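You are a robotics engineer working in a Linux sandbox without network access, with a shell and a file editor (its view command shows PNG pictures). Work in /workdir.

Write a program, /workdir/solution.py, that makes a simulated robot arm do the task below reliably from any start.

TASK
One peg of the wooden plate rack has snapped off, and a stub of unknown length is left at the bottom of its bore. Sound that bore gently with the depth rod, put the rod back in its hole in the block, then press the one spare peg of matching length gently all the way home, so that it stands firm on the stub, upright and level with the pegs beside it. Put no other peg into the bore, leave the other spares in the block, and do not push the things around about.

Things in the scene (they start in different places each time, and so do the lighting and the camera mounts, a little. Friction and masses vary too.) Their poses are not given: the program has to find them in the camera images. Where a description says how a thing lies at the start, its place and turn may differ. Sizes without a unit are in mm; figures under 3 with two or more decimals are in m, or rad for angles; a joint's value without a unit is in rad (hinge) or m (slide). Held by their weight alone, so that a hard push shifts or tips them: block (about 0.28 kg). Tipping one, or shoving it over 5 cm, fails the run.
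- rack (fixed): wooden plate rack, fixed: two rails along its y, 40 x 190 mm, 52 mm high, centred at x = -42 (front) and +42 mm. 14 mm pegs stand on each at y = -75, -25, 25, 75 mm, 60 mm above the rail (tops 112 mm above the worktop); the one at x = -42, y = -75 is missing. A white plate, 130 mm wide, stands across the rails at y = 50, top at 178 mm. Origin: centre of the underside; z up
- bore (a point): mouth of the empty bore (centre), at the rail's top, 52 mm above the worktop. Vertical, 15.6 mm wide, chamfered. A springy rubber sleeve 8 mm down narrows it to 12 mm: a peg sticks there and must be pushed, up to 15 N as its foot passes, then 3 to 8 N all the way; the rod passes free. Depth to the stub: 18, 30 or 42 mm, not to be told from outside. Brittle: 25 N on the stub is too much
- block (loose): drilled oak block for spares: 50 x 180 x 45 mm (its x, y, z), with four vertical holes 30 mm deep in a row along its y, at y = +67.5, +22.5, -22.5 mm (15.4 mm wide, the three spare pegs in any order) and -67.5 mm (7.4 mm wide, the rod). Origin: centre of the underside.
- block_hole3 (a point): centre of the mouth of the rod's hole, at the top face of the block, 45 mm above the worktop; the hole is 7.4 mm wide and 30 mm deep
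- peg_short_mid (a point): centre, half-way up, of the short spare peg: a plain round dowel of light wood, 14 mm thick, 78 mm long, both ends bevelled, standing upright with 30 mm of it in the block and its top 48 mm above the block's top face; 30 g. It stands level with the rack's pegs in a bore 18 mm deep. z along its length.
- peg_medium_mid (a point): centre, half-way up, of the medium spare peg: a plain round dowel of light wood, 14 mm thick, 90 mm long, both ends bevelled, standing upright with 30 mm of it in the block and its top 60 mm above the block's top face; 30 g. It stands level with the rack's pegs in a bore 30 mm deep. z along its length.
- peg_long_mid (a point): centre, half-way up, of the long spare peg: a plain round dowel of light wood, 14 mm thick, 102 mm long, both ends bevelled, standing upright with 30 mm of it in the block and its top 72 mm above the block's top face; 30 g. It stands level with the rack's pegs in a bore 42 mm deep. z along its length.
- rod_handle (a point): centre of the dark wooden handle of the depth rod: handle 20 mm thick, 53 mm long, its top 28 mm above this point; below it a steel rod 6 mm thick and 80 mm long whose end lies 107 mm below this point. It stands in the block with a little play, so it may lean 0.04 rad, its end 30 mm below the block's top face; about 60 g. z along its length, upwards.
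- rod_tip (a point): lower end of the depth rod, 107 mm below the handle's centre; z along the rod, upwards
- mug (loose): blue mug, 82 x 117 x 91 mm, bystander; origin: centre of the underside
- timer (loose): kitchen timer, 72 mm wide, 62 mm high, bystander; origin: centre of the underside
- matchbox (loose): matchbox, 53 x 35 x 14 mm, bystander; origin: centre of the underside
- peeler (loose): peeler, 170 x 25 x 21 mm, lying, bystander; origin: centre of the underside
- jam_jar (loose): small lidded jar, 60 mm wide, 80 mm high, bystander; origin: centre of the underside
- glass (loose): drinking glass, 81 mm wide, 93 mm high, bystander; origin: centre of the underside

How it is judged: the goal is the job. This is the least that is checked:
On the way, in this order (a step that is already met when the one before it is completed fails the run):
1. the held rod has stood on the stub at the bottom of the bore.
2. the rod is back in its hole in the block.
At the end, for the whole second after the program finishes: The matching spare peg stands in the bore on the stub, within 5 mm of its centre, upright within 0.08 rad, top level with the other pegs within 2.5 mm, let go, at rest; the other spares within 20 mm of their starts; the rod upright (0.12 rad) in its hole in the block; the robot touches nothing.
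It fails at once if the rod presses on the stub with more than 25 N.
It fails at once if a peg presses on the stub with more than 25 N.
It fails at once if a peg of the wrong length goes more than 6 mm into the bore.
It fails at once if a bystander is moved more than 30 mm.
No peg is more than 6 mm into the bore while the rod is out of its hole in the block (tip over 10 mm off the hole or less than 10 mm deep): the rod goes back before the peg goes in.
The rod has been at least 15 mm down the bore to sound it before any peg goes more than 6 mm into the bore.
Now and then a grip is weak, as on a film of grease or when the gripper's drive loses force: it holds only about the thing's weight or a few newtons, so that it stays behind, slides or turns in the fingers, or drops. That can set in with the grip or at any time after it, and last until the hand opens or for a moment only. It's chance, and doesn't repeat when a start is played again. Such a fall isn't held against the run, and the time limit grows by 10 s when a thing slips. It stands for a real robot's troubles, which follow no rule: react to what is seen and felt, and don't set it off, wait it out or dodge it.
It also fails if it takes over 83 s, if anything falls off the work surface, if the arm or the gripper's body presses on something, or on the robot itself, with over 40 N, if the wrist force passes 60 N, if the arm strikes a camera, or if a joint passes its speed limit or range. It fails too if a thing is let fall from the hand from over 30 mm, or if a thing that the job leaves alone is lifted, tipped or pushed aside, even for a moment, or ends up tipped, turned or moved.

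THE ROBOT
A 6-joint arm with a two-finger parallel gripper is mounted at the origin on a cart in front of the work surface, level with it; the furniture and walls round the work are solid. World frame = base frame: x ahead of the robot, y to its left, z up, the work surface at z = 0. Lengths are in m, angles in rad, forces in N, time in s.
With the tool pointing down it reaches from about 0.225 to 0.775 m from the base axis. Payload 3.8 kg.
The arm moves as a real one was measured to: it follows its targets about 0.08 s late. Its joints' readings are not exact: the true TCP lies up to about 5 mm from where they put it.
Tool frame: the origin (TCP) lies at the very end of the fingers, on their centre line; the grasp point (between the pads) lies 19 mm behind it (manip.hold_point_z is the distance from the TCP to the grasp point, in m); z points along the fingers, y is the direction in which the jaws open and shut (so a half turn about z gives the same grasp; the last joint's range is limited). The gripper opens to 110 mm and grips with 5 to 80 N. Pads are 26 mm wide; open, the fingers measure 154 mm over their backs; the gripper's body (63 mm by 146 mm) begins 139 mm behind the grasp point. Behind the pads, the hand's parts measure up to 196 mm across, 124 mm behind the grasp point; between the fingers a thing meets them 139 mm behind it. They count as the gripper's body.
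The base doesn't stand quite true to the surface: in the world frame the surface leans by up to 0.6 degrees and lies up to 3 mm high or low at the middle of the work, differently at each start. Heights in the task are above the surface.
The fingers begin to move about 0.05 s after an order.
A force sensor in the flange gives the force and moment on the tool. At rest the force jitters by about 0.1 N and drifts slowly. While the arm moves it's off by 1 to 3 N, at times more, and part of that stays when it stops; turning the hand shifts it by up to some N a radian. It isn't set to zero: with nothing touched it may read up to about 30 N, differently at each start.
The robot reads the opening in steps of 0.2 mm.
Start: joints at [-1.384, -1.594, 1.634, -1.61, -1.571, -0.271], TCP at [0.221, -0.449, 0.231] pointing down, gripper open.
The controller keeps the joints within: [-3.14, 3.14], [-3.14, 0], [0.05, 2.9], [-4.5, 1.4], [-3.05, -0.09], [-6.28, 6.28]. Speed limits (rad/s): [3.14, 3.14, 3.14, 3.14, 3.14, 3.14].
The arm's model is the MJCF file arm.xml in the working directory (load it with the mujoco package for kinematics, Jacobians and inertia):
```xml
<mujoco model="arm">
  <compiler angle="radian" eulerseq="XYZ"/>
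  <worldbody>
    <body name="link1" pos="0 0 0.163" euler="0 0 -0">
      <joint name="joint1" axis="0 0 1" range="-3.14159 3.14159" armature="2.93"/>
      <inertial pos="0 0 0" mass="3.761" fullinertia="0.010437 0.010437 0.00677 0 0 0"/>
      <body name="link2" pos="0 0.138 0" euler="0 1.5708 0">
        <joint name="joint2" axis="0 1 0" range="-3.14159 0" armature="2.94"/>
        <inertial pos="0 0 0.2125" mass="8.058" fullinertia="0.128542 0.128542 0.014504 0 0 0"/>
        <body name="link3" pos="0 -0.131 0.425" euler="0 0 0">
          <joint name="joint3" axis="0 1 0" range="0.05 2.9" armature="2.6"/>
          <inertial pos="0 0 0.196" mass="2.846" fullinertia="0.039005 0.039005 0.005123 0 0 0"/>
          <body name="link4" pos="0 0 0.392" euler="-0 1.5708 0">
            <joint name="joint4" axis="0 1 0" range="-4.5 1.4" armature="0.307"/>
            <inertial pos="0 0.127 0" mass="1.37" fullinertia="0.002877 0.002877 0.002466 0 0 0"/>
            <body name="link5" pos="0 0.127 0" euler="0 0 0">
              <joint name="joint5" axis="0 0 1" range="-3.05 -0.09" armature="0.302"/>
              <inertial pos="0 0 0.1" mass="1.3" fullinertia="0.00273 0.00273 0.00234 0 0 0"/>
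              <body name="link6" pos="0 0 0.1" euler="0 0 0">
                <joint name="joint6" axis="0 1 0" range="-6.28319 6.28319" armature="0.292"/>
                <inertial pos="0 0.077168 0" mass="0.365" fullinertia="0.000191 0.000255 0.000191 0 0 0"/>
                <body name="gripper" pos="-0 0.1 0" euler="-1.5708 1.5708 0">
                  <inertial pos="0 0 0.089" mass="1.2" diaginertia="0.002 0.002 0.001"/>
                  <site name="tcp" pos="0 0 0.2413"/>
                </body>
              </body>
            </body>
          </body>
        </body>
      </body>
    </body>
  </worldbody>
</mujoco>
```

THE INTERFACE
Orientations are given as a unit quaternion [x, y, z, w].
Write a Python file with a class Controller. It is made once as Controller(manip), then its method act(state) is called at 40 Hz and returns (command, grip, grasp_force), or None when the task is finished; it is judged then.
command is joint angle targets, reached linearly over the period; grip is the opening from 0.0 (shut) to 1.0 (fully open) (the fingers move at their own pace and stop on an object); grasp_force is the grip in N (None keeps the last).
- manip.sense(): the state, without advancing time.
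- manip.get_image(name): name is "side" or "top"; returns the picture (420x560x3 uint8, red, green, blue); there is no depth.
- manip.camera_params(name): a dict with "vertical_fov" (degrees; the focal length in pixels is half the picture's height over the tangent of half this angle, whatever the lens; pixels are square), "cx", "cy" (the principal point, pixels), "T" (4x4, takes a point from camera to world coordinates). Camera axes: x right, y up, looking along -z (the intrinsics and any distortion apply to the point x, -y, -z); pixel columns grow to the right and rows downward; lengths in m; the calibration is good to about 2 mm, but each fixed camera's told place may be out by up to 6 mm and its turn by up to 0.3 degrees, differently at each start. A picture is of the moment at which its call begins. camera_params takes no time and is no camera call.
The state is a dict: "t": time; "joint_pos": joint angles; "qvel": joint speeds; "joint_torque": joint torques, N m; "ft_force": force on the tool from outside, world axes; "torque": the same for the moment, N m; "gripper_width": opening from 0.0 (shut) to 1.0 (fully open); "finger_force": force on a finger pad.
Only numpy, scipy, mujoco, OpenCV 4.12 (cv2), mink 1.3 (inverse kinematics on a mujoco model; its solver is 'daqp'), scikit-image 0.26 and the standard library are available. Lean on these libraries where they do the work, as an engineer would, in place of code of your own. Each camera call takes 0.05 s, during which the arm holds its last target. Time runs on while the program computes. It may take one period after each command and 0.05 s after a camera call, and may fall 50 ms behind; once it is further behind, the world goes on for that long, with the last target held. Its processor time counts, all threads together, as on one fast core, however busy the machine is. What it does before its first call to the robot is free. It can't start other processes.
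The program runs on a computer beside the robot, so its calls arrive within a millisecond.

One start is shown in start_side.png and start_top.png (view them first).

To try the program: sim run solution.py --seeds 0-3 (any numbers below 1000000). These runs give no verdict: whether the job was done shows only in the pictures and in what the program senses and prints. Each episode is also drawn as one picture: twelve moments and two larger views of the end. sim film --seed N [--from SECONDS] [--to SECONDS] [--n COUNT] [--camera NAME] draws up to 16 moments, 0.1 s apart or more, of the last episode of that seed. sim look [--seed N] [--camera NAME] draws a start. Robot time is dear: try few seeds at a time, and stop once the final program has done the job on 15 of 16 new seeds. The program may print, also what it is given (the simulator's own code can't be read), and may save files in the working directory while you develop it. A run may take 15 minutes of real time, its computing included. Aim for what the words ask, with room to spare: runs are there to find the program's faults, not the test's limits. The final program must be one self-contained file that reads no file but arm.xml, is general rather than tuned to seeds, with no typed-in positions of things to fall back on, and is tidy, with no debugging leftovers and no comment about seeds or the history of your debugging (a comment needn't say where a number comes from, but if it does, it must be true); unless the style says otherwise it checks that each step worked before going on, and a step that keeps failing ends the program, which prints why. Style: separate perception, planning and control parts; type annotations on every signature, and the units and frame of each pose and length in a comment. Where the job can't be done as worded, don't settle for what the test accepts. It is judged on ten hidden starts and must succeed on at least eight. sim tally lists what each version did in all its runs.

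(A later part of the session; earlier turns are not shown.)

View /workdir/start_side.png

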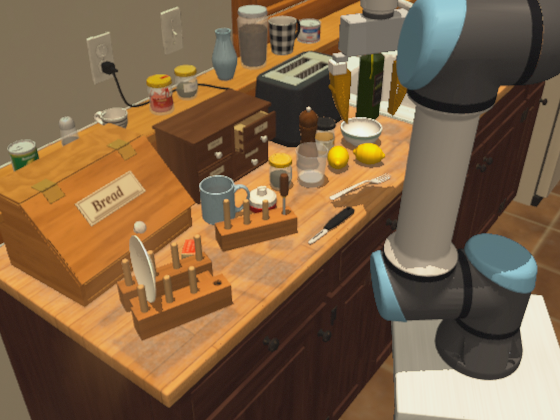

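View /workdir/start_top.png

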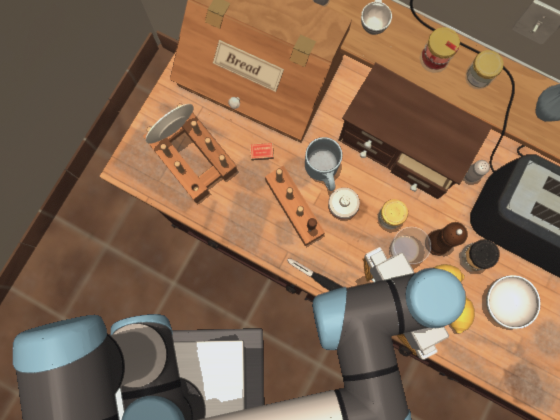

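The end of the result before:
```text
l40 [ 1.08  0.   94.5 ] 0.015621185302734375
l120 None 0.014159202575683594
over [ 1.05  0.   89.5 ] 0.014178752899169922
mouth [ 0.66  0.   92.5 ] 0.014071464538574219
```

```bash
cd /workdir; cat >> solution.py <<'E'


# ==================================================================================================
# Planning
# ==================================================================================================

PERIOD = 0.025  # s
TRAVEL_HEIGHT = 0.165  # m above the worktop: the empty hand clears the rod's handle
ROD_OVERLAP = 0.043  # m of the rod's top that lie between the fingers
PEG_OVERLAP = 0.035  # m of a peg's top that lie between the fingers
# Places to try round a hole that was missed, in units of a search step, on the tool's x and y.
SEARCH = np.array([(0, 0), (1, 0), (-1, 0), (0, 1), (0, -1), (2, 0), (-2, 0), (1, 1), (-1, -1),
                   (1, -1), (-1, 1), (3, 0), (-3, 0), (0, 2), (0, -2)])


class Kinematics:
    """Forward and inverse kinematics of the TCP; poses are position (m, world) and rotation."""

    def __init__(self) -> None:
        self.configuration = mink.Configuration(mujoco.MjModel.from_xml_path("arm.xml"))
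        self.task = mink.FrameTask("tcp", "site", position_cost=1.0, orientation_cost=0.3)

    def forward(self, joints: Array) -> tuple[Array, Array]:
        self.configuration.update(joints)
        pose = self.configuration.get_transform_frame_to_world("tcp", "site")
        return pose.translation().copy(), pose.rotation().as_matrix()

    def inverse(self, pos: Array, rot: Array, near: Array) -> Array:
        self.configuration.update(near)
        self.task.set_target(mink.SE3.from_rotation_and_translation(mink.SO3.from_matrix(rot), pos))
        for _ in range(3):
            step = mink.solve_ik(self.configuration, [self.task], 1.0, "daqp", damping=1e-8)
            self.configuration.integrate_inplace(step, 1.0)
        return self.configuration.q.copy()


def pointing_down(yaw: float) -> Array:
    """Tool-to-world rotation with the fingers down and the tool's x at yaw (rad, world)."""
    return yaw_matrix(yaw) @ np.diag([1.0, -1.0, -1.0])


def nearest_yaw(yaw: float, near: float) -> float:
    """The same grasp as yaw, within a quarter turn of near (rad, world)."""
    return near + (yaw - near + np.pi / 2) % np.pi - np.pi / 2


def straight_path(pos: Array, rot: Array, goal: Array, goal_rot: Array, acceleration: float
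                  ) -> list[tuple[Array, Array]]:
    """Minimum-jerk tool poses (m, world), one per period, within an acceleration (m/s^2)."""
    turn = Rotation.from_matrix(goal_rot @ rot.T).as_rotvec()
    distance, angle = np.linalg.norm(goal - pos), np.linalg.norm(turn)
    duration = max(0.15, np.sqrt(5.8 * distance / acceleration), 0.95 * angle, 0.7 * np.sqrt(angle))
    u = np.linspace(0, 1, int(duration / PERIOD) + 2)[1:, None]
    share = u ** 3 * (10 - 15 * u + 6 * u ** 2)
    return list(zip(pos + share * (goal - pos), Rotation.from_rotvec(share * turn).as_matrix() @ rot))


def clear_height(start: Array, goal: Array, tops: Array, lowest: float) -> float:
    """Height (m, world) that is at least lowest and above all the tops near a straight way."""
    way = np.linspace(start[:2], goal[:2], 60)
    near = np.linalg.norm(way[:, None] - tops[:, :2], axis=2).min(axis=0) < 0.022
    return float(np.max(tops[near, 2], initial=lowest))


def closest(value: float, choices: tuple[float, ...], tolerance: float) -> Optional[float]:
    """The choice within tolerance of value, if there is one."""
    best = min(choices, key=lambda c: abs(c - value))
    return best if abs(best - value) < tolerance else None


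# ==================================================================================================
# Control
# ==================================================================================================

FULL_OPENING = 0.110  # m
SOFT_GRIP, FIRM_GRIP = 5.0, 40.0  # N
MAX_JOINT_SPEED = 2.9  # rad/s
BUMP_FORCE = 25.0  # N of unexpected force that stop a free move
FAST, SLOW = 0.025, 0.009  # m/s, far from and close to an expected touch


class Arm:
    """Moves of the hand. Positions are the TCP's, in m in the world frame."""

    def __init__(self, kinematics: Kinematics, state: dict[str, Any]) -> None:
        self.kinematics = kinematics
        self.read(state)
        self.joints = np.array(state["joint_pos"])  # rad, last command
        self.target, self.target_rot = self.pos.copy(), self.rot
        self.opening = FULL_OPENING  # m, commanded
        self.grip_force = SOFT_GRIP
        self.held_width = 0.0  # m, thickness of the held thing; 0 with an empty hand

    def read(self, state: dict[str, Any]) -> None:
        self.pos, self.rot = self.kinematics.forward(np.array(state["joint_pos"]))
        self.force = np.array(state["ft_force"])  # N, world, with an unknown offset
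        self.finger_force = float(state["finger_force"])  # N
        self.width = float(state["gripper_width"]) * FULL_OPENING  # m

    def command(self) -> tuple[Array, float, float]:
        joints = self.kinematics.inverse(self.target, self.target_rot, self.joints)
        if np.max(abs(joints - self.joints)) > MAX_JOINT_SPEED * PERIOD:
            raise StepFailed("the arm cannot follow the planned way")
        self.joints = joints
        return joints, self.opening / FULL_OPENING, self.grip_force

    def tick(self) -> Steps[None]:
        """Let one period pass, and notice if the held thing is gone."""
        yield
        if self.held_width and self.width < self.held_width - 0.008:
            self.held_width = 0.0
            raise Dropped

    def wait(self, seconds: float) -> Steps[None]:
        for _ in range(round(seconds / PERIOD)):
            yield from self.tick()

    def resting_force(self) -> Steps[Array]:
        """Let the arm settle and return the force reading (N, world)."""
        yield from self.wait(0.125)
        readings = []
        for _ in range(3):
            yield from self.tick()
            readings.append(self.force)
        return np.mean(readings, axis=0)

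    def move(self, goal: Array, rot: Optional[Array] = None) -> Steps[None]:
        """Go straight to goal, turning to rot (tool to world) on the way."""
        rot = self.target_rot if rot is None else rot
        before = self.force
        for self.target, self.target_rot in straight_path(
                self.target, self.target_rot, goal, rot, 0.8 if self.held_width else 1.5):
            yield from self.tick()
            if np.linalg.norm(self.force - before) > BUMP_FORCE:
                raise StepFailed("the hand ran into something")

    def move_to_height(self, z: float) -> Steps[None]:
        yield from self.move(np.array([*self.target[:2], z]))

    def travel(self, goal: Array, rot: Array, height: float) -> Steps[None]:
        """Go up to height (m, world) if below it, across, and down to goal."""
        if self.target[2] < height - 0.001:
            yield from self.move_to_height(height)
        yield from self.move(np.array([*goal[:2], max(height, goal[2])]), rot)
        if goal[2] < height - 0.001:
            yield from self.move(goal)

    def open(self, opening: float) -> Steps[None]:
        """Open the jaws to opening (m), letting go of what they hold."""
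        self.held_width, self.opening = 0.0, opening
        for _ in range(40):
            yield from self.tick()
            if self.width > opening - 0.003:
                return
        raise StepFailed("the fingers do not open")

    def close_softly(self) -> Steps[None]:
        """Close the jaws slowly and lightly until they stop."""
        self.grip_force, self.opening = SOFT_GRIP, self.width
        while self.opening > 0 and self.finger_force < 0.7 * SOFT_GRIP:
            self.opening = max(0.0, self.opening - 0.045 * PERIOD)
            yield from self.tick()
        self.opening = 0.0

    def grip(self, thickness: float) -> Steps[bool]:
        """Grip a thing of this thickness (m); False if the jaws do not close firmly on one."""
        yield from self.close_softly()
        self.grip_force = FIRM_GRIP
        yield from self.wait(0.2)
        gripped = abs(self.width - thickness + 0.002) < 0.004
        self.held_width = thickness if gripped else 0.0
        return gripped

    def centre_on(self, thickness: float) -> Steps[bool]:
        """Pinch a fixed thing of this thickness (m) and give way until both pads press alike."""
        zero = yield from self.resting_force()
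        yield from self.close_softly()
        jaws, balanced = self.target_rot[:, 1], 0
        for _ in range(80):
            push = (self.force - zero) @ jaws
            self.target = self.target + 0.0012 * push * PERIOD * jaws
            yield from self.tick()
            balanced = balanced + 1 if abs(push) < 1.0 else 0
            if balanced >= 5:
                return abs(self.width - thickness + 0.002) < 0.003
        return False

    def probe(self, lowest: float, slow_from: float = np.inf) -> Steps[Optional[float]]:
        """Go down until something resists, and return the height (m, world) at which it did.

        None means that nothing did down to lowest. The force is taken against its recent past,
        because the reading drifts while the arm moves.
        """
        past = deque([self.force[2]] * 12, maxlen=12)
        speed, lag = 0.0, 0
        while lag < 6:
            speed = min(speed + 0.15 * PERIOD, FAST if self.target[2] > slow_from else SLOW)
            self.target = np.array([*self.target[:2], max(lowest, self.target[2] - speed * PERIOD)])
            lag += self.target[2] <= lowest
            yield from self.tick()
            zero = np.median(past)
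            past.append(self.force[2])
            if not self.held_width and (self.finger_force > 0.4 or self.force[2] - zero > 4.0):
                self.target[2] = self.pos[2]
                return self.pos[2]
            if self.held_width and self.force[2] - zero > 2.2:
                touched = self.pos[2]
                self.target[2] = touched - 0.0004
                yield from self.wait(0.15)
                if self.force[2] - zero > 3.0:
                    return touched
                speed = 0.0
        return None

    def press(self, lowest: float, zero: Array, limit: float, speed: float) -> Steps[bool]:
        """Push down to lowest (m, world), giving way sideways; False if it stops short at limit (N).

        zero is the force reading (N, world) with nothing touched; speed is in m/s.
        """
        heights: deque[float] = deque(maxlen=12)
        while self.pos[2] > lowest:
            force = self.force - zero
            side = np.linalg.norm(force[:2])
            slide = 0.0006 * force[:2] * max(0.0, side - 0.7) / max(side, 1e-9)
            sink = np.clip(0.0008 * (limit - force[2]), -0.002, speed)
            self.target = self.target + np.array([*slide, -sink]) * PERIOD
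            yield from self.tick()
            heights.append(self.pos[2])
            if len(heights) == 12 and heights[0] - heights[-1] < 0.0001 and force[2] > limit - 2:
                return False
        return True


class Job:
    """The steps of the task, each checked before the next. Points are in m in the world frame."""

    def __init__(self, manip: Any, arm: Arm) -> None:
        self.manip = manip
        self.arm = arm

    def run(self) -> Steps[None]:
        self.survey()
        yield from self.feel_neighbour()
        depth = yield from self.measure_depth()
        length = PEG_LENGTHS[BORE_DEPTHS.index(depth)]
        hole = yield from self.find_spare(length)
        yield from self.fit_peg(hole, length, depth)
        yield from self.arm.move_to_height(self.travel_height)
        yield from self.arm.wait(0.2)
        print(f"Done: the bore is {1000 * depth:.0f} mm deep, and the {1000 * length:.0f} mm peg "
              "stands level with its neighbour.")

    # ---- Finding things ----

    def picture(self, name: str) -> Array:
        return self.manip.get_image(name).astype(np.float32)

    def survey(self) -> None:
        """Find the rack and the block, and choose how the hand is turned at each."""
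        views = []
        for name in ("top", "side"):
            image = self.picture(name)
            views.append(View(image, Camera.from_params(self.manip.camera_params(name), len(image))))
        self.scene = Scene(*views)
        start_yaw = np.arctan2(self.arm.rot[1, 0], self.arm.rot[0, 0])
        self.rack_yaw = nearest_yaw(self.scene.yaw(RACK) + np.pi / 2, start_yaw)  # rad, world
        self.first_turn = np.copysign(np.pi / 4, start_yaw - self.rack_yaw)  # rad
        self.rack_rot = pointing_down(self.rack_yaw)
        self.block_rot = pointing_down(nearest_yaw(self.scene.yaw(BLOCK) + np.pi / 2, self.rack_yaw))

    @property
    def travel_height(self) -> float:
        """Height (m, world) at which the empty hand passes over the pegs and the rod."""
        return self.scene.to_world(BLOCK, TRAVEL_HEIGHT * UP)[2]

    def feel_neighbour(self) -> Steps[None]:
        """Tie the pictures to the arm by pinching the bore's neighbour crosswise and touching its top."""
        arm, scene = self.arm, self.scene
        arm.opening = 0.048
        for attempt, turn in enumerate(self.first_turn * np.array([1, -1, 1, -1])):
            top, rot = scene.to_world(RACK, NEIGHBOUR), pointing_down(self.rack_yaw + turn)
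            yield from arm.travel(top - 0.018 * UP, rot, top[2] - 0.018 if attempt else self.travel_height + 0.02)
            centred = yield from arm.centre_on(2 * PEG_RADIUS)
            felt = arm.pos @ rot[:, 1]
            yield from arm.open(0.046)
            if centred:
                scene.add_touch(RACK, NEIGHBOUR, rot[:, 1], felt)
            # A large correction means that the pinch before it caught the peg by the pads' edge.
            if centred and len(scene.touches) >= 2 and abs(felt - top @ rot[:, 1]) < 0.009:
                break
            scene.touches = scene.touches[-1:] if centred else []
        else:
            raise StepFailed("the rack's peg is not where the pictures put it")
        top = scene.to_world(RACK, NEIGHBOUR)
        yield from arm.move(top + 0.010 * UP)
        touched = yield from self.feel_top(top + 0.010 * UP, top[2] + 0.005, top[2] - 0.012)
        if touched is None:
            raise StepFailed("the top of the rack's peg cannot be felt")
        scene.add_touch(RACK, NEIGHBOUR, UP, touched)

    def feel_top(self, above: Array, slow_from: float, lowest: float) -> Steps[Optional[float]]:
        """Height (m, world) of what the shut fingers meet below the point above, if anything."""
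        arm = self.arm
        arm.opening, arm.grip_force = 0.0, SOFT_GRIP
        yield from arm.move(above)
        for _ in range(40):
            if arm.width < 0.001 and arm.finger_force < 0.1:
                break
            yield from arm.tick()
        touched = yield from arm.probe(lowest, slow_from)
        if touched is not None:
            yield from arm.move_to_height(touched + 0.005)
        return touched

    # ---- Holding things ----

    def take(self, foot: Array, length: float, thickness: float, overlap: float) -> Steps[None]:
        """Grip a thing that stands in the block with its lower end at foot; sizes in m."""
        arm = self.arm
        arm.opening = thickness + 0.016
        self.tip = np.array([0.0, 0.0, length - overlap])  # m, tool frame: the held thing's end
        self.overlap = overlap
        grasp = foot + self.tip[2] * UP
        yield from arm.move(np.array([*grasp[:2], arm.target[2]]), self.block_rot)
        yield from self.grip_standing(grasp, thickness)

    def grip_standing(self, grasp: Array, thickness: float) -> Steps[None]:
        """Grip a standing thing at grasp, and check the grip by leaning on it a little."""
        arm = self.arm
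        for _ in range(4):
            yield from arm.open(thickness + 0.016)
            yield from arm.move(grasp)
            if (yield from arm.grip(thickness)) and (yield from arm.probe(grasp[2] - 0.002)):
                return
            print("The grip does not hold; gripping again.")
        raise StepFailed("no grip holds")

    def tcp_for(self, point: Array, rot: Optional[Array] = None) -> Array:
        """TCP position that puts the held thing's lower end at point."""
        return point - (self.arm.target_rot if rot is None else rot) @ self.tip

    def carry(self, point: Array, rot: Array) -> Steps[None]:
        """Bring the held thing over point, high enough to clear things even if it slides down."""
        arm, scene = self.arm, self.scene
        tops = np.vstack([scene.to_world(RACK, RACK_PEGS), scene.to_world(BLOCK, spare_tops(scene.lengths))])
        tops = tops[np.linalg.norm(tops[:, :2] - arm.target[:2], axis=1) > 0.01]
        margin = self.overlap + 0.002
        height = clear_height(arm.target, point, tops, scene.to_world(RACK, BORE)[2])
        yield from arm.travel(self.tcp_for(point + margin * UP, rot), rot, height + margin + self.tip[2])

    def touch_rail(self) -> Steps[bool]:
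        """Set the held thing down on the rail to learn how far it sticks out; False if it gives."""
        arm = self.arm
        spot = self.scene.to_world(RACK, RAIL_SPOT)
        goal = self.tcp_for(spot)
        yield from arm.move(np.array([*goal[:2], arm.target[2]]))
        touched = yield from arm.probe(goal[2] - 0.005, goal[2] + 0.004)
        self.tip[2] = (arm.pos[2] if touched is None else touched) - spot[2]
        return touched is not None

    # ---- Sounding the bore ----

    def look_at_rod(self) -> Steps[Optional[Array]]:
        """The held rod's tip (m, tool frame) as the side camera sees it."""
        arm = self.arm
        yield from arm.wait(0.15)
        return see_rod_tip(self.picture("side"), self.scene.camera(SIDE), arm.pos, arm.rot)

    def measure_depth(self) -> Steps[float]:
        """Fetch the rod, sound the bore and put the rod back. Returns the bore's depth (m)."""
        arm = self.arm
        foot = self.scene.to_world(BLOCK, ROD_HOLE - HOLE_DEPTH * UP)
        arm.opening = 2 * HANDLE_RADIUS + 0.016
        yield from arm.travel(np.array([*foot[:2], self.travel_height]), self.block_rot, self.travel_height)
        for _ in range(3):
            yield from self.take(foot, ROD_LENGTH, 2 * HANDLE_RADIUS, ROD_OVERLAP)
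            depth = yield from self.sound(foot)
            yield from self.return_rod(foot)
            if depth is not None:
                yield from arm.move_to_height(self.travel_height)
                return depth
            print("The rod slid in the fingers; sounding again with a new grip.")
        raise StepFailed("the bore gives no clear depth")

    def sound(self, foot: Array) -> Steps[Optional[float]]:
        """The bore's depth (m), or None if the rod, taken from foot, does not stay put in the hand."""
        arm, scene = self.arm, self.scene
        mouth = scene.to_world(RACK, BORE)
        yield from self.carry(scene.to_world(RACK, RAIL_SPOT), self.rack_rot)
        if not (yield from self.touch_rail()):
            return None
        for step in SEARCH[:7]:
            yield from arm.move_to_height(self.tcp_for(mouth)[2] + 0.005)
            yield from arm.move(self.tcp_for(mouth + 0.005 * UP))
            seen = yield from self.look_at_rod()
            if seen is not None:
                self.tip[0] = seen[0]
            goal = self.tcp_for(mouth + 0.003 * arm.target_rot[:, :2] @ step)
            yield from arm.move(goal + 0.002 * UP)
            touched = yield from arm.probe(goal[2] - max(BORE_DEPTHS) - 0.004)
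            yield from arm.move_to_height(goal[2] + 0.005)
            reach = self.tip[2]
            if touched is None or not (yield from self.touch_rail()):
                return None
            depth = closest(goal[2] - touched, BORE_DEPTHS, 0.003)
            if depth is not None and abs(self.tip[2] - reach) < 0.0015:
                return depth
        return None

    def return_rod(self, foot: Array) -> Steps[None]:
        """Stand the rod back in its hole, whose floor is at foot, and let go."""
        arm = self.arm
        mouth = foot + HOLE_DEPTH * UP
        yield from self.carry(mouth, self.block_rot)
        hover = self.tcp_for(mouth)[2] + 0.006
        touched = yield from arm.probe(hover, hover)
        if touched is not None:
            self.tip[2] = touched - mouth[2]
            yield from arm.move_to_height(touched + 0.006)
        seen = yield from self.look_at_rod()
        if seen is not None:
            self.tip[0] = seen[0]
        for step in SEARCH:
            goal = self.tcp_for(mouth + 0.0011 * arm.target_rot[:, :2] @ step)
            yield from arm.move(goal + 0.002 * UP)
            floor = goal[2] - HOLE_DEPTH
            touched = yield from arm.probe(goal[2] - 0.008)
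            if touched is None:
                touched = yield from arm.probe(floor - 0.003, floor + 0.005)
            if touched is not None and touched < floor + 0.005:
                break
            yield from arm.move_to_height(goal[2] + 0.002)
        else:
            raise StepFailed("the rod does not go back into its hole")
        yield from arm.move_to_height(touched + 0.0003)
        yield from arm.open(2 * HANDLE_RADIUS + 0.016)

    # ---- Fitting the peg ----

    def find_spare(self, length: float) -> Steps[int]:
        """The hole whose spare has this length (m), confirmed by touching the spare's top."""
        arm, scene = self.arm, self.scene
        for hole in np.argsort([abs(n - length) for n in scene.lengths]):
            foot = scene.to_world(BLOCK, np.array([0.0, PEG_HOLES_Y[hole], HOLE_FLOOR]))
            above = foot + (max(PEG_LENGTHS) + 0.006) * UP
            arm.opening = 0.0
            yield from arm.travel(above, self.block_rot, arm.target[2])
            touched = yield from self.feel_top(above, foot[2] + length + 0.004, foot[2] + length - 0.005)
            if touched is not None and abs(touched - foot[2] - length) < 0.0045:
                scene.add_touch(BLOCK, spare_tops((length,) * 3)[hole], UP, touched)
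                return hole
            yield from arm.move_to_height(above[2] + 0.005)
        raise StepFailed("no spare has the right length")

    def fit_peg(self, hole: int, length: float, depth: float) -> Steps[None]:
        """Take the spare of this length from its hole and press it depth (m) down the bore."""
        arm, scene = self.arm, self.scene
        foot = scene.to_world(BLOCK, np.array([0.0, PEG_HOLES_Y[hole], HOLE_FLOOR]))
        yield from self.take(foot, length, 2 * PEG_RADIUS, PEG_OVERLAP)
        yield from self.carry(scene.to_world(RACK, RAIL_SPOT), self.rack_rot)
        zero = yield from self.start_peg(length)
        level = scene.to_world(RACK, np.array([*BORE[:2], RACK_PEG_TOP]))
        for _ in range(4):
            yield from self.press_home(depth, zero)
            centre = arm.pos[:2]
            yield from arm.open(2 * PEG_RADIUS + 0.012)
            above = np.array([*centre, level[2] + 0.008])
            yield from arm.move(above)
            touched = yield from self.feel_top(above, level[2] + 0.003, level[2] - 0.005)
            if touched is not None and abs(touched - level[2]) < 0.0015:
                return
        raise StepFailed("the peg does not go home")

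    def start_peg(self, length: float) -> Steps[Array]:
        """Set the held peg into the bore, on the sleeve. Returns the free force reading (N, world)."""
        arm = self.arm
        mouth = self.scene.to_world(RACK, BORE)
        if not (yield from self.touch_rail()):
            raise StepFailed("weak peg")
        for step in SEARCH:
            goal = self.tcp_for(mouth + 0.002 * arm.target_rot[:, :2] @ step)
            yield from arm.move_to_height(goal[2] + 0.003)
            yield from arm.move(goal + 0.002 * UP)
            zero = yield from arm.resting_force()
            if (yield from arm.press(goal[2] - 0.005, zero, 7.0, SLOW)):
                return zero
        raise StepFailed("the peg does not enter the bore")

    def press_home(self, depth: float, zero: Array) -> Steps[bool]:
        """Push the held peg through the sleeve and on to the stub; False if the stub is not felt."""
        arm = self.arm
        mouth = self.tcp_for(self.scene.to_world(RACK, BORE))[2]
        yield from arm.press(mouth - SLEEVE_DEPTH - 0.005, zero, 19.0, SLOW)
        yield from arm.press(mouth - depth + 0.002, zero, 16.0, SLOW)
        seated = not (yield from arm.press(mouth - depth - 0.002, zero, 13.0, 0.003))
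        arm.target = arm.pos.copy()
        return seated


class Controller:
    """Runs the job one period at a time."""

    def __init__(self, manip: Any) -> None:
        kinematics = Kinematics()
        self.arm = Arm(kinematics, manip.sense())
        self.steps = Job(manip, self.arm).run()

    def act(self, state: dict[str, Any]) -> Optional[tuple[Array, float, float]]:
        self.arm.read(state)
        try:
            next(self.steps)
            return self.arm.command()
        except StopIteration:
            return None
        except (StepFailed, Dropped) as reason:
            print(f"Stopped: {reason!r}")
            return None
E
cat > dbg_tail.py <<'E'


import pickle, os, functools, inspect, traceback
np.set_printoptions(precision=2, suppress=True, linewidth=200)
_L={'log':[],'imgs':[],'t':0,'stack':[],'ev':[]}
def _fmt(v):
    if isinstance(v,np.ndarray): return str(v*1000) if v.ndim==1 and abs(v).max()<1 else '.'
    if isinstance(v,(float,np.floating)): return f'{v*1000:.1f}' if abs(v)<1 else f'{v:.1f}'
    return str(v)[:30]
def _wrap(cls,name,show):
    f=getattr(cls,name)
    def g(self,*a,**k):
        t0=_L['t'];_L['stack'].append(name);arm=getattr(self,'arm',self);p0=arm.target.copy()
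        try:
            r=yield from f(self,*a,**k)
        except Exception as e:
            _L['ev'].append(f"{t0:.1f}-{_L['t']:.1f} {'/'.join(_L['stack'])} raised {e!r}");raise
        finally: st='/'.join(_L['stack']);_L['stack'].pop()
        if show: _L['ev'].append(f"{t0:.1f}-{_L['t']:.1f} {st}({','.join(_fmt(x) for x in a)}) -> {_fmt(r)} d={(arm.target-p0)@arm.target_rot*1000} w={arm.width*1000:.1f} tip={_fmt(getattr(self,'tip',''))}")
        return r
    setattr(cls,name,g)
for n,f in list(vars(Job).items()):
    if inspect.isgeneratorfunction(f) and n!='run': _wrap(Job,n,True)
for n in('probe','press','centre_on','grip'): _wrap(Arm,n,True)
_pic=Job.picture
def _picture(self,name):
    im=_pic(self,name);_L['job']=self;_L['imgs'].append((_L['t'],name,im.astype(np.uint8),self.arm.pos,self.arm.rot,self.scene.x.copy() if hasattr(self,'scene') else None,self.manip.camera_params(name)));return im
Job.picture=_picture
_act=Controller.act
def _save(self):
    j=_L['job'];key=f"{int(abs(j.scene.start[0])*1e3)}_{int(abs(j.scene.start[4])*1e3)}"
    pickle.dump({'log':_L['log'],'imgs':_L['imgs'],'ev':_L['ev']},open(f'data/r_{key}.pkl','wb'));open(f'data/r_{key}.txt','w').write('\n'.join(_L['ev'])+'\n')
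    return key
def _act2(self,st):
    _L['t']=st['t']
    try: r=_act(self,st)
    except Exception: traceback.print_exc();print(traceback.format_exc());r=None
    a=self.arm
    _L['log'].append(('/'.join(_L['stack']),np.r_[st['t'],a.target,a.pos,a.force,a.opening,a.width,a.finger_force,st['torque']]))
    if len(_L['log'])==1: print('key',_save(self))
    if r is None or len(_L['log'])%200==0: _save(self)
    return r
Controller.act=_act2
E
cat > r.sh <<'E'
cd /workdir; cat solution.py dbg_tail.py > dbg.py; sim run dbg.py --seeds $1
E
sh r.sh 0-2; tail -n 100 data/r_*.txt
```

```text
seed 0: ran (50.48 s, 0.23 s of it while the program computed)
  peaks (forces smoothed over 0.04 s; joint_speed as a share of its limit): {'wrist_N': 12.81, 'joint_speed': 0.71}
  printed:
    key 550_241
    Done: the bore is 42 mm deep, and the 102 mm peg stands level with its neighbour.
seed 1: ran (51.95 s, 0.25 s of it while the program computed)
  peaks (forces smoothed over 0.04 s; joint_speed as a share of its limit): {'wrist_N': 12.18, 'joint_speed': 0.62}
  printed:
    key 568_271
    Done: the bore is 42 mm deep, and the 102 mm peg stands level with its neighbour.
seed 2: ran (53.66 s, 0.23 s of it while the program computed)
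  peaks (forces smoothed over 0.04 s; joint_speed as a share of its limit): {'wrist_N': 12.92, 'joint_speed': 0.62}
  printed:
    key 574_241
    Done: the bore is 42 mm deep, and the 102 mm peg stands level with its neighbour.
seed 0 drawn, picture: /workdir/pics/film_17_0.png
seed 1 drawn, picture: /workdir/pics/film_17_1.png
seed 2 drawn, picture: /workdir/pics/film_17_2.png
3 run
==> data/r_550_241.txt <==
2.4-3.8 feel_neighbour/centre_on(14.0) -> True d=[0.   2.18 0.  ] w=11.7 tip=
5.5-6.9 feel_neighbour/centre_on(14.0) -> True d=[ 0.   -1.51 -0.  ] w=11.9 tip=
7.8-8.6 feel_neighbour/feel_top/probe(99.9,116.9) -> 113.1 d=[0.   0.   8.75] w=0.4 tip=
7.5-8.7 feel_neighbour/feel_top([500.25  -1.8  121.89],116.9,99.9) -> 113.1 d=[0.   0.   3.75] w=0.4 tip=
0.0-8.7 feel_neighbour() -> None d=[ 253.81 -461.65  112.96] w=0.4 tip=
10.9-11.6 measure_depth/take/grip_standing/grip(20.0) -> True d=[0. 0. 0.] w=16.9 tip=
11.6-11.8 measure_depth/take/grip_standing/probe(105.7) -> 107.5 d=[-0.    0.    0.54] w=16.9 tip=
10.4-11.8 measure_depth/take/grip_standing([ 366.44 -259.36  107.68],20.0) -> None d=[-0.    0.   58.58] w=16.9 tip=[ 0.  0. 92.]
10.2-11.8 measure_depth/take([ 366.44 -259.36   15.68],135.0,20.0,43.0) -> None d=[-0.    0.   58.58] w=16.9 tip=[ 0.  0. 92.]
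11.8-14.0 measure_depth/sound/carry([477.89 -21.69  53.09],.) -> None d=[ 241.49 -102.93  -82.96] w=16.9 tip=[ 0.  0. 92.]
14.2-16.4 measure_depth/sound/touch_rail/probe(140.1,149.1) -> 145.7 d=[-0.    0.   44.79] w=16.9 tip=
14.0-16.4 measure_depth/sound/touch_rail() -> True d=[ 0.   -0.   44.79] w=16.9 tip=[ 0.    0.   92.61]
17.0-17.2 measure_depth/sound/look_at_rod() -> [-0.29  0.   99.5 ] d=[0. 0. 0.] w=16.9 tip=[ 0.    0.   92.61]
17.4-22.5 measure_depth/sound/probe(99.7) -> 103.7 d=[-0.    0.   44.42] w=16.9 tip=
23.5-24.2 measure_depth/sound/touch_rail/probe(140.7,149.7) -> 145.6 d=[-0.    0.    5.46] w=16.9 tip=
23.1-24.2 measure_depth/sound/touch_rail() -> True d=[20.   -0.    5.46] w=16.9 tip=[-0.29  0.   92.53]
11.8-24.2 measure_depth/sound([ 366.44 -259.36   15.68]) -> 42.0 d=[ 241.77 -102.93  -38.09] w=16.9 tip=[-0.29  0.   92.53]
24.2-26.5 measure_depth/return_rod/carry([ 366.44 -259.36   45.68],.) -> None d=[-176.04  194.83  -37.98] w=16.9 tip=[-0.29  0.   92.53]
26.5-28.2 measure_depth/return_rod/probe(144.2,144.2) -> None d=[-0.  0. 39.] w=16.9 tip=
28.2-28.4 measure_depth/return_rod/look_at_rod() -> [-0.21  0.   93.5 ] d=[0. 0. 0.] w=16.9 tip=[-0.29  0.   92.53]
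28.6-29.9 measure_depth/return_rod/probe(130.2) -> None d=[-0.  0. 10.] w=16.9 tip=
29.9-31.4 measure_depth/return_rod/probe(105.2,113.2) -> 107.6 d=[-0.    0.   23.05] w=16.9 tip=
24.2-31.8 measure_depth/return_rod([ 366.44 -259.36   15.68]) -> None d=[-176.12  194.83   37.36] w=33.9 tip=[-0.21  0.   92.53]
8.7-32.2 measure_depth() -> 42.0 d=[-203.06  207.19  -47.58] w=36.0 tip=[-0.21  0.   92.53]
33.4-34.1 find_spare/feel_top/probe(112.7,121.7) -> 116.8 d=[-0.    0.    6.92] w=0.4 tip=
33.3-34.3 find_spare/feel_top([ 452.5  -233.04  123.74],121.7,112.7) -> 116.8 d=[-0.    0.    1.92] w=0.4 tip=[-0.21  0.   92.53]
32.2-34.3 find_spare(102.0) -> 1 d=[89.79 -0.02 43.91] w=0.4 tip=[-0.21  0.   92.53]
34.9-35.6 fit_peg/take/grip_standing/grip(14.0) -> True d=[0. 0. 0.] w=10.8 tip=
35.6-35.8 fit_peg/take/grip_standing/probe(79.9) -> 81.7 d=[-0.    0.    0.54] w=10.8 tip=
34.5-35.8 fit_peg/take/grip_standing([ 452.71 -232.84   81.86],14.0) -> None d=[-0.    0.   40.48] w=10.8 tip=[ 0.  0. 67.]
34.3-35.8 fit_peg/take([ 452.71 -232.84   14.86],102.0,14.0,35.0) -> None d=[ 0.26 -0.12 40.48] w=10.8 tip=[ 0.  0. 67.]
35.8-37.8 fit_peg/carry([477.94 -21.5   52.97],.) -> None d=[ 159.65 -140.77  -75.64] w=10.8 tip=[ 0.  0. 67.]
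38.0-40.0 fit_peg/start_peg/touch_rail/probe(115.0,124.0) -> 120.1 d=[-0.   0.  37.3] w=10.8 tip=
37.8-40.0 fit_peg/start_peg/touch_rail() -> True d=[-0.   0.  37.3] w=10.8 tip=[ 0.   0.  67.1]
40.8-42.1 fit_peg/start_peg/press(115.0,.,7.0,9.0) -> True d=[-0.01  0.    7.47] w=10.8 tip=
37.8-42.1 fit_peg/start_peg(102.0) -> . d=[-20.01   0.02  42.44] w=10.8 tip=[ 0.   0.  67.1]
42.1-43.0 fit_peg/press_home/press(107.0,.,19.0,9.0) -> True d=[-0.08  0.03  8.55] w=10.8 tip=
43.0-46.1 fit_peg/press_home/press(80.0,.,16.0,9.0) -> True d=[-0.2  -0.12 27.02] w=10.8 tip=
46.1-47.0 fit_peg/press_home/press(76.0,.,13.0,3.0) -> False d=[-0.11 -0.16  1.84] w=10.8 tip=
42.1-47.0 fit_peg/press_home(42.0,.) -> True d=[ 0.02  0.28 36.61] w=10.8 tip=[ 0.   0.  67.1]
47.8-48.4 fit_peg/feel_top/probe(107.9,115.9) -> 113.3 d=[-0.    0.    7.62] w=0.4 tip=
47.5-48.5 fit_peg/feel_top([463.23 -35.04 120.89],115.9,107.9) -> 113.3 d=[-0.    0.    2.62] w=0.4 tip=[ 0.   0.  67.1]
34.3-48.5 fit_peg(1,102.0,42.0) -> None d=[ 139.95 -140.47    3.54] w=0.4 tip=[ 0.   0.  67.1]

==> data/r_568_271.txt <==
2.5-3.7 feel_neighbour/centre_on(14.0) -> True d=[-0.   -0.04 -0.  ] w=11.7 tip=
5.4-6.8 feel_neighbour/centre_on(14.0) -> True d=[ 0.   -4.25 -0.  ] w=11.7 tip=
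7.7-8.9 feel_neighbour/feel_top/probe(98.7,115.7) -> 107.7 d=[ 0.    0.   13.02] w=0.4 tip=
7.4-9.1 feel_neighbour/feel_top([536.78  36.05 120.73],115.7,98.7) -> 107.7 d=[0.   0.   8.02] w=0.4 tip=
0.0-9.1 feel_neighbour() -> None d=[-571.56  -88.5   118.39] w=0.4 tip=
11.4-12.1 measure_depth/take/grip_standing/grip(20.0) -> True d=[0. 0. 0.] w=16.9 tip=
12.1-12.4 measure_depth/take/grip_standing/probe(101.9) -> 103.8 d=[-0.    0.    0.55] w=16.9 tip=
10.9-12.4 measure_depth/take/grip_standing([ 338.29 -301.73  103.94],20.0) -> None d=[-0.    0.   58.22] w=16.9 tip=[ 0.  0. 92.]
10.8-12.4 measure_depth/take([ 338.29 -301.73   11.94],135.0,20.0,43.0) -> None d=[-0.    0.   58.22] w=16.9 tip=[ 0.  0. 92.]
12.4-14.8 measure_depth/sound/carry([508.42  25.4   47.87],.) -> None d=[-274.83  245.83  -81.58] w=16.9 tip=[ 0.  0. 92.]
14.9-17.4 measure_depth/sound/touch_rail/probe(134.9,143.9) -> 138.8 d=[-0.    0.   46.54] w=16.9 tip=
14.8-17.4 measure_depth/sound/touch_rail() -> True d=[ 0.   -0.   46.54] w=16.9 tip=[ 0.    0.   90.96]
18.0-18.2 measure_depth/sound/look_at_rod() -> [ 1.04  0.   92.5 ] d=[0. 0. 0.] w=16.9 tip=[ 0.    0.   90.96]
18.4-23.5 measure_depth/sound/probe(92.9) -> 97.1 d=[-0.   0.  44.2] w=16.9 tip=
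24.5-25.2 measure_depth/sound/touch_rail/probe(133.8,142.8) -> 138.8 d=[-0.    0.    5.49] w=16.9 tip=
24.1-25.2 measure_depth/sound/touch_rail() -> True d=[-20.    -0.01   5.49] w=16.9 tip=[ 1.04  0.   90.96]
12.4-25.2 measure_depth/sound([ 338.29 -301.73   11.94]) -> 42.0 d=[-275.87  245.83  -35.05] w=16.9 tip=[ 1.04  0.   90.96]
25.2-27.7 measure_depth/return_rod/carry([ 338.29 -301.73   41.94],.) -> None d=[ 278.1  -242.1   -39.46] w=16.9 tip=[ 1.04  0.   90.96]
27.7-29.5 measure_depth/return_rod/probe(138.9,138.9) -> None d=[-0.  0. 39.] w=16.9 tip=
29.5-29.6 measure_depth/return_rod/look_at_rod() -> [ 1.19  0.   94.5 ] d=[0. 0. 0.] w=16.9 tip=[ 1.04  0.   90.96]
29.9-31.1 measure_depth/return_rod/probe(124.9) -> None d=[-0.  0. 10.] w=16.9 tip=
31.1-32.5 measure_depth/return_rod/probe(99.9,107.9) -> 103.7 d=[-0.    0.   21.59] w=16.9 tip=
25.2-32.9 measure_depth/return_rod([ 338.29 -301.73   11.94]) -> None d=[ 277.96 -242.1    34.43] w=33.9 tip=[ 1.19  0.   90.96]
9.1-33.3 measure_depth() -> 42.0 d=[ 307.2  -241.63  -48.9 ] w=36.0 tip=[ 1.19  0.   90.96]
34.5-35.1 find_spare/feel_top/probe(108.5,117.5) -> 113.9 d=[-0.    0.    5.56] w=0.4 tip=
34.4-35.2 find_spare/feel_top([ 422.05 -268.82  119.51],117.5,108.5) -> 113.9 d=[-0.    0.    0.56] w=0.4 tip=[ 1.19  0.   90.96]
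33.3-35.2 find_spare(102.0) -> 1 d=[-88.81  -0.05  42.66] w=0.4 tip=[ 1.19  0.   90.96]
35.8-36.5 fit_peg/take/grip_standing/grip(14.0) -> True d=[0. 0. 0.] w=10.8 tip=
36.5-36.8 fit_peg/take/grip_standing/probe(76.9) -> 78.8 d=[-0.    0.    0.53] w=10.8 tip=
35.4-36.8 fit_peg/take/grip_standing([ 421.96 -268.86   78.93],14.0) -> None d=[-0.    0.   40.54] w=10.8 tip=[ 0.  0. 67.]
35.2-36.8 fit_peg/take([ 421.96 -268.86   11.93],102.0,14.0,35.0) -> None d=[ 0.1   0.01 40.54] w=10.8 tip=[ 0.  0. 67.]
36.8-39.0 fit_peg/carry([508.39  25.33  47.91],.) -> None d=[-184.89  244.61  -73.62] w=10.8 tip=[ 0.  0. 67.]
39.1-41.2 fit_peg/start_peg/touch_rail/probe(109.9,118.9) -> 114.9 d=[-0.    0.   37.53] w=10.8 tip=
39.0-41.2 fit_peg/start_peg/touch_rail() -> True d=[-0.    0.   37.53] w=10.8 tip=[ 0.    0.   66.98]
42.0-43.3 fit_peg/start_peg/press(110.0,.,7.0,9.0) -> True d=[0.04 0.03 7.41] w=10.8 tip=
39.0-43.3 fit_peg/start_peg(102.0) -> . d=[20.04  0.04 42.43] w=10.8 tip=[ 0.    0.   66.98]
43.3-44.3 fit_peg/press_home/press(102.0,.,19.0,9.0) -> True d=[0.05 0.05 8.76] w=10.8 tip=
44.3-47.5 fit_peg/press_home/press(75.0,.,16.0,9.0) -> True d=[ 0.43  0.35 26.75] w=10.8 tip=
47.5-48.4 fit_peg/press_home/press(71.0,.,13.0,3.0) -> False d=[0.08 0.08 1.96] w=10.8 tip=
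43.3-48.4 fit_peg/press_home(42.0,.) -> True d=[ 0.    0.11 36.65] w=10.8 tip=[ 0.    0.   66.98]
49.2-49.9 fit_peg/feel_top/probe(103.0,111.0) -> 108.4 d=[-0.    0.    7.63] w=0.4 tip=
49.0-50.0 fit_peg/feel_top([489.6   18.39 116.03],111.0,103.0) -> 108.4 d=[-0.    0.    2.63] w=0.4 tip=[ 0.    0.   66.98]
35.2-50.0 fit_peg(1,102.0,42.0) -> None d=[-164.75  244.77    5.55] w=0.4 tip=[ 0.    0.   66.98]

==> data/r_574_241.txt <==
2.4-3.9 feel_neighbour/centre_on(14.0) -> True d=[-0.   -3.23 -0.  ] w=11.7 tip=
5.6-7.0 feel_neighbour/centre_on(14.0) -> True d=[0.  2.9 0. ] w=11.7 tip=
7.9-9.0 feel_neighbour/feel_top/probe(100.2,117.2) -> 110.1 d=[-0.    0.   12.12] w=0.4 tip=
7.6-9.2 feel_neighbour/feel_top([530.12  -6.68 122.23],117.2,100.2) -> 110.1 d=[-0.    0.    7.12] w=0.4 tip=
0.0-9.2 feel_neighbour() -> None d=[-523.67 -128.57  115.99] w=0.4 tip=
11.4-12.1 measure_depth/take/grip_standing/grip(20.0) -> True d=[0. 0. 0.] w=16.9 tip=
12.1-12.3 measure_depth/take/grip_standing/probe(102.4) -> 104.3 d=[0.   0.   0.54] w=16.9 tip=
10.9-12.3 measure_depth/take/grip_standing([ 386.28 -286.14  104.41],20.0) -> None d=[ 0.    0.   58.65] w=16.9 tip=[ 0.  0. 92.]
10.8-12.3 measure_depth/take([ 386.28 -286.14   12.41],135.0,20.0,43.0) -> None d=[ 0.    0.   58.65] w=16.9 tip=[ 0.  0. 92.]
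12.3-15.4 measure_depth/sound/carry([502.68 -18.64  50.09],.) -> None d=[-214.5   197.72  -83.22] w=16.9 tip=[ 0.  0. 92.]
15.6-17.8 measure_depth/sound/touch_rail/probe(137.1,146.1) -> 143.2 d=[ 0.    0.   44.32] w=16.9 tip=
15.4-17.8 measure_depth/sound/touch_rail() -> True d=[ 0.    0.   44.32] w=16.9 tip=[ 0.    0.   93.08]
18.4-18.6 measure_depth/sound/look_at_rod() -> [ 0.55  0.   95.5 ] d=[0. 0. 0.] w=16.9 tip=[ 0.    0.   93.08]
18.8-23.9 measure_depth/sound/probe(97.2) -> 101.2 d=[ 0.   0.  44.4] w=16.9 tip=
24.9-25.6 measure_depth/sound/touch_rail/probe(138.2,147.2) -> 143.1 d=[0.   0.   5.43] w=16.9 tip=
24.5-25.6 measure_depth/sound/touch_rail() -> True d=[-20.    -0.     5.43] w=16.9 tip=[ 0.55  0.   93.03]
12.3-25.6 measure_depth/sound([ 386.28 -286.14   12.41]) -> 42.0 d=[-215.06  197.72  -38.84] w=16.9 tip=[ 0.55  0.   93.03]
25.6-28.6 measure_depth/return_rod/carry([ 386.28 -286.14   42.41],.) -> None d=[ 261.15 -129.83  -37.72] w=16.9 tip=[ 0.55  0.   93.03]
28.6-30.4 measure_depth/return_rod/probe(141.4,141.4) -> None d=[ 0.  0. 39.] w=16.9 tip=
30.4-30.6 measure_depth/return_rod/look_at_rod() -> [ 0.33  0.   96.5 ] d=[0. 0. 0.] w=16.9 tip=[ 0.55  0.   93.03]
30.8-32.1 measure_depth/return_rod/probe(127.4) -> None d=[ 0.  0. 10.] w=16.9 tip=
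32.1-33.7 measure_depth/return_rod/probe(102.4,110.4) -> 104.3 d=[ 0.   0.  23.5] w=16.9 tip=
25.6-34.0 measure_depth/return_rod([ 386.28 -286.14   12.41]) -> None d=[ 261.37 -129.83   38.08] w=33.9 tip=[ 0.33  0.   93.03]
9.2-34.5 measure_depth() -> 42.0 d=[ 289.55 -121.49  -47.41] w=36.0 tip=[ 0.33  0.   93.03]
35.8-36.5 find_spare/feel_top/probe(109.6,118.6) -> 113.7 d=[0.   0.   6.91] w=0.4 tip=
35.6-36.6 find_spare/feel_top([ 489.69 -199.37  120.64],118.6,109.6) -> 113.7 d=[0.   0.   1.91] w=0.4 tip=[ 0.33  0.   93.03]
34.5-36.6 find_spare(102.0) -> 0 d=[-134.67   -0.06   43.79] w=0.4 tip=[ 0.33  0.   93.03]
37.2-37.9 fit_peg/take/grip_standing/grip(14.0) -> True d=[0. 0. 0.] w=10.8 tip=
37.9-38.2 fit_peg/take/grip_standing/probe(76.8) -> 78.7 d=[0.   0.   0.53] w=10.8 tip=
36.8-38.2 fit_peg/take/grip_standing([ 489.91 -199.04   78.8 ],14.0) -> None d=[ 0.    0.   40.46] w=10.8 tip=[ 0.  0. 67.]
36.6-38.2 fit_peg/take([ 489.91 -199.04   11.8 ],102.0,14.0,35.0) -> None d=[-0.38  0.11 40.46] w=10.8 tip=[ 0.  0. 67.]
38.2-41.0 fit_peg/carry([502.73 -18.43  49.97],.) -> None d=[-84.65 160.06 -75.7 ] w=10.8 tip=[ 0.  0. 67.]
41.1-43.2 fit_peg/start_peg/touch_rail/probe(112.0,121.0) -> 117.1 d=[ 0.    0.   37.29] w=10.8 tip=
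41.0-43.2 fit_peg/start_peg/touch_rail() -> True d=[ 0.    0.   37.29] w=10.8 tip=[ 0.    0.   67.11]
43.9-45.2 fit_peg/start_peg/press(112.0,.,7.0,9.0) -> True d=[0.06 0.02 7.45] w=10.8 tip=
41.0-45.2 fit_peg/start_peg(102.0) -> . d=[20.06  0.   42.4 ] w=10.8 tip=[ 0.    0.   67.11]
45.2-46.2 fit_peg/press_home/press(104.0,.,19.0,9.0) -> True d=[0.14 0.05 8.55] w=10.8 tip=
46.2-49.3 fit_peg/press_home/press(77.0,.,16.0,9.0) -> True d=[ 0.3   0.14 27.04] w=10.8 tip=
49.3-50.1 fit_peg/press_home/press(73.0,.,13.0,3.0) -> False d=[0.14 0.16 1.95] w=10.8 tip=
45.2-50.1 fit_peg/press_home(42.0,.) -> True d=[-0.01 -0.15 36.64] w=10.8 tip=[ 0.    0.   67.11]
51.0-51.6 fit_peg/feel_top/probe(104.9,112.9) -> 110.3 d=[0.   0.   7.62] w=0.4 tip=
50.7-51.7 fit_peg/feel_top([484.45 -26.66 117.9 ],112.9,104.9) -> 110.3 d=[0.   0.   2.62] w=0.4 tip=[ 0.    0.   67.11]
36.6-51.7 fit_peg(0,102.0,42.0) -> None d=[-64.94 160.12   3.46] w=0.4 tip=[ 0.    0.   67.11]
```

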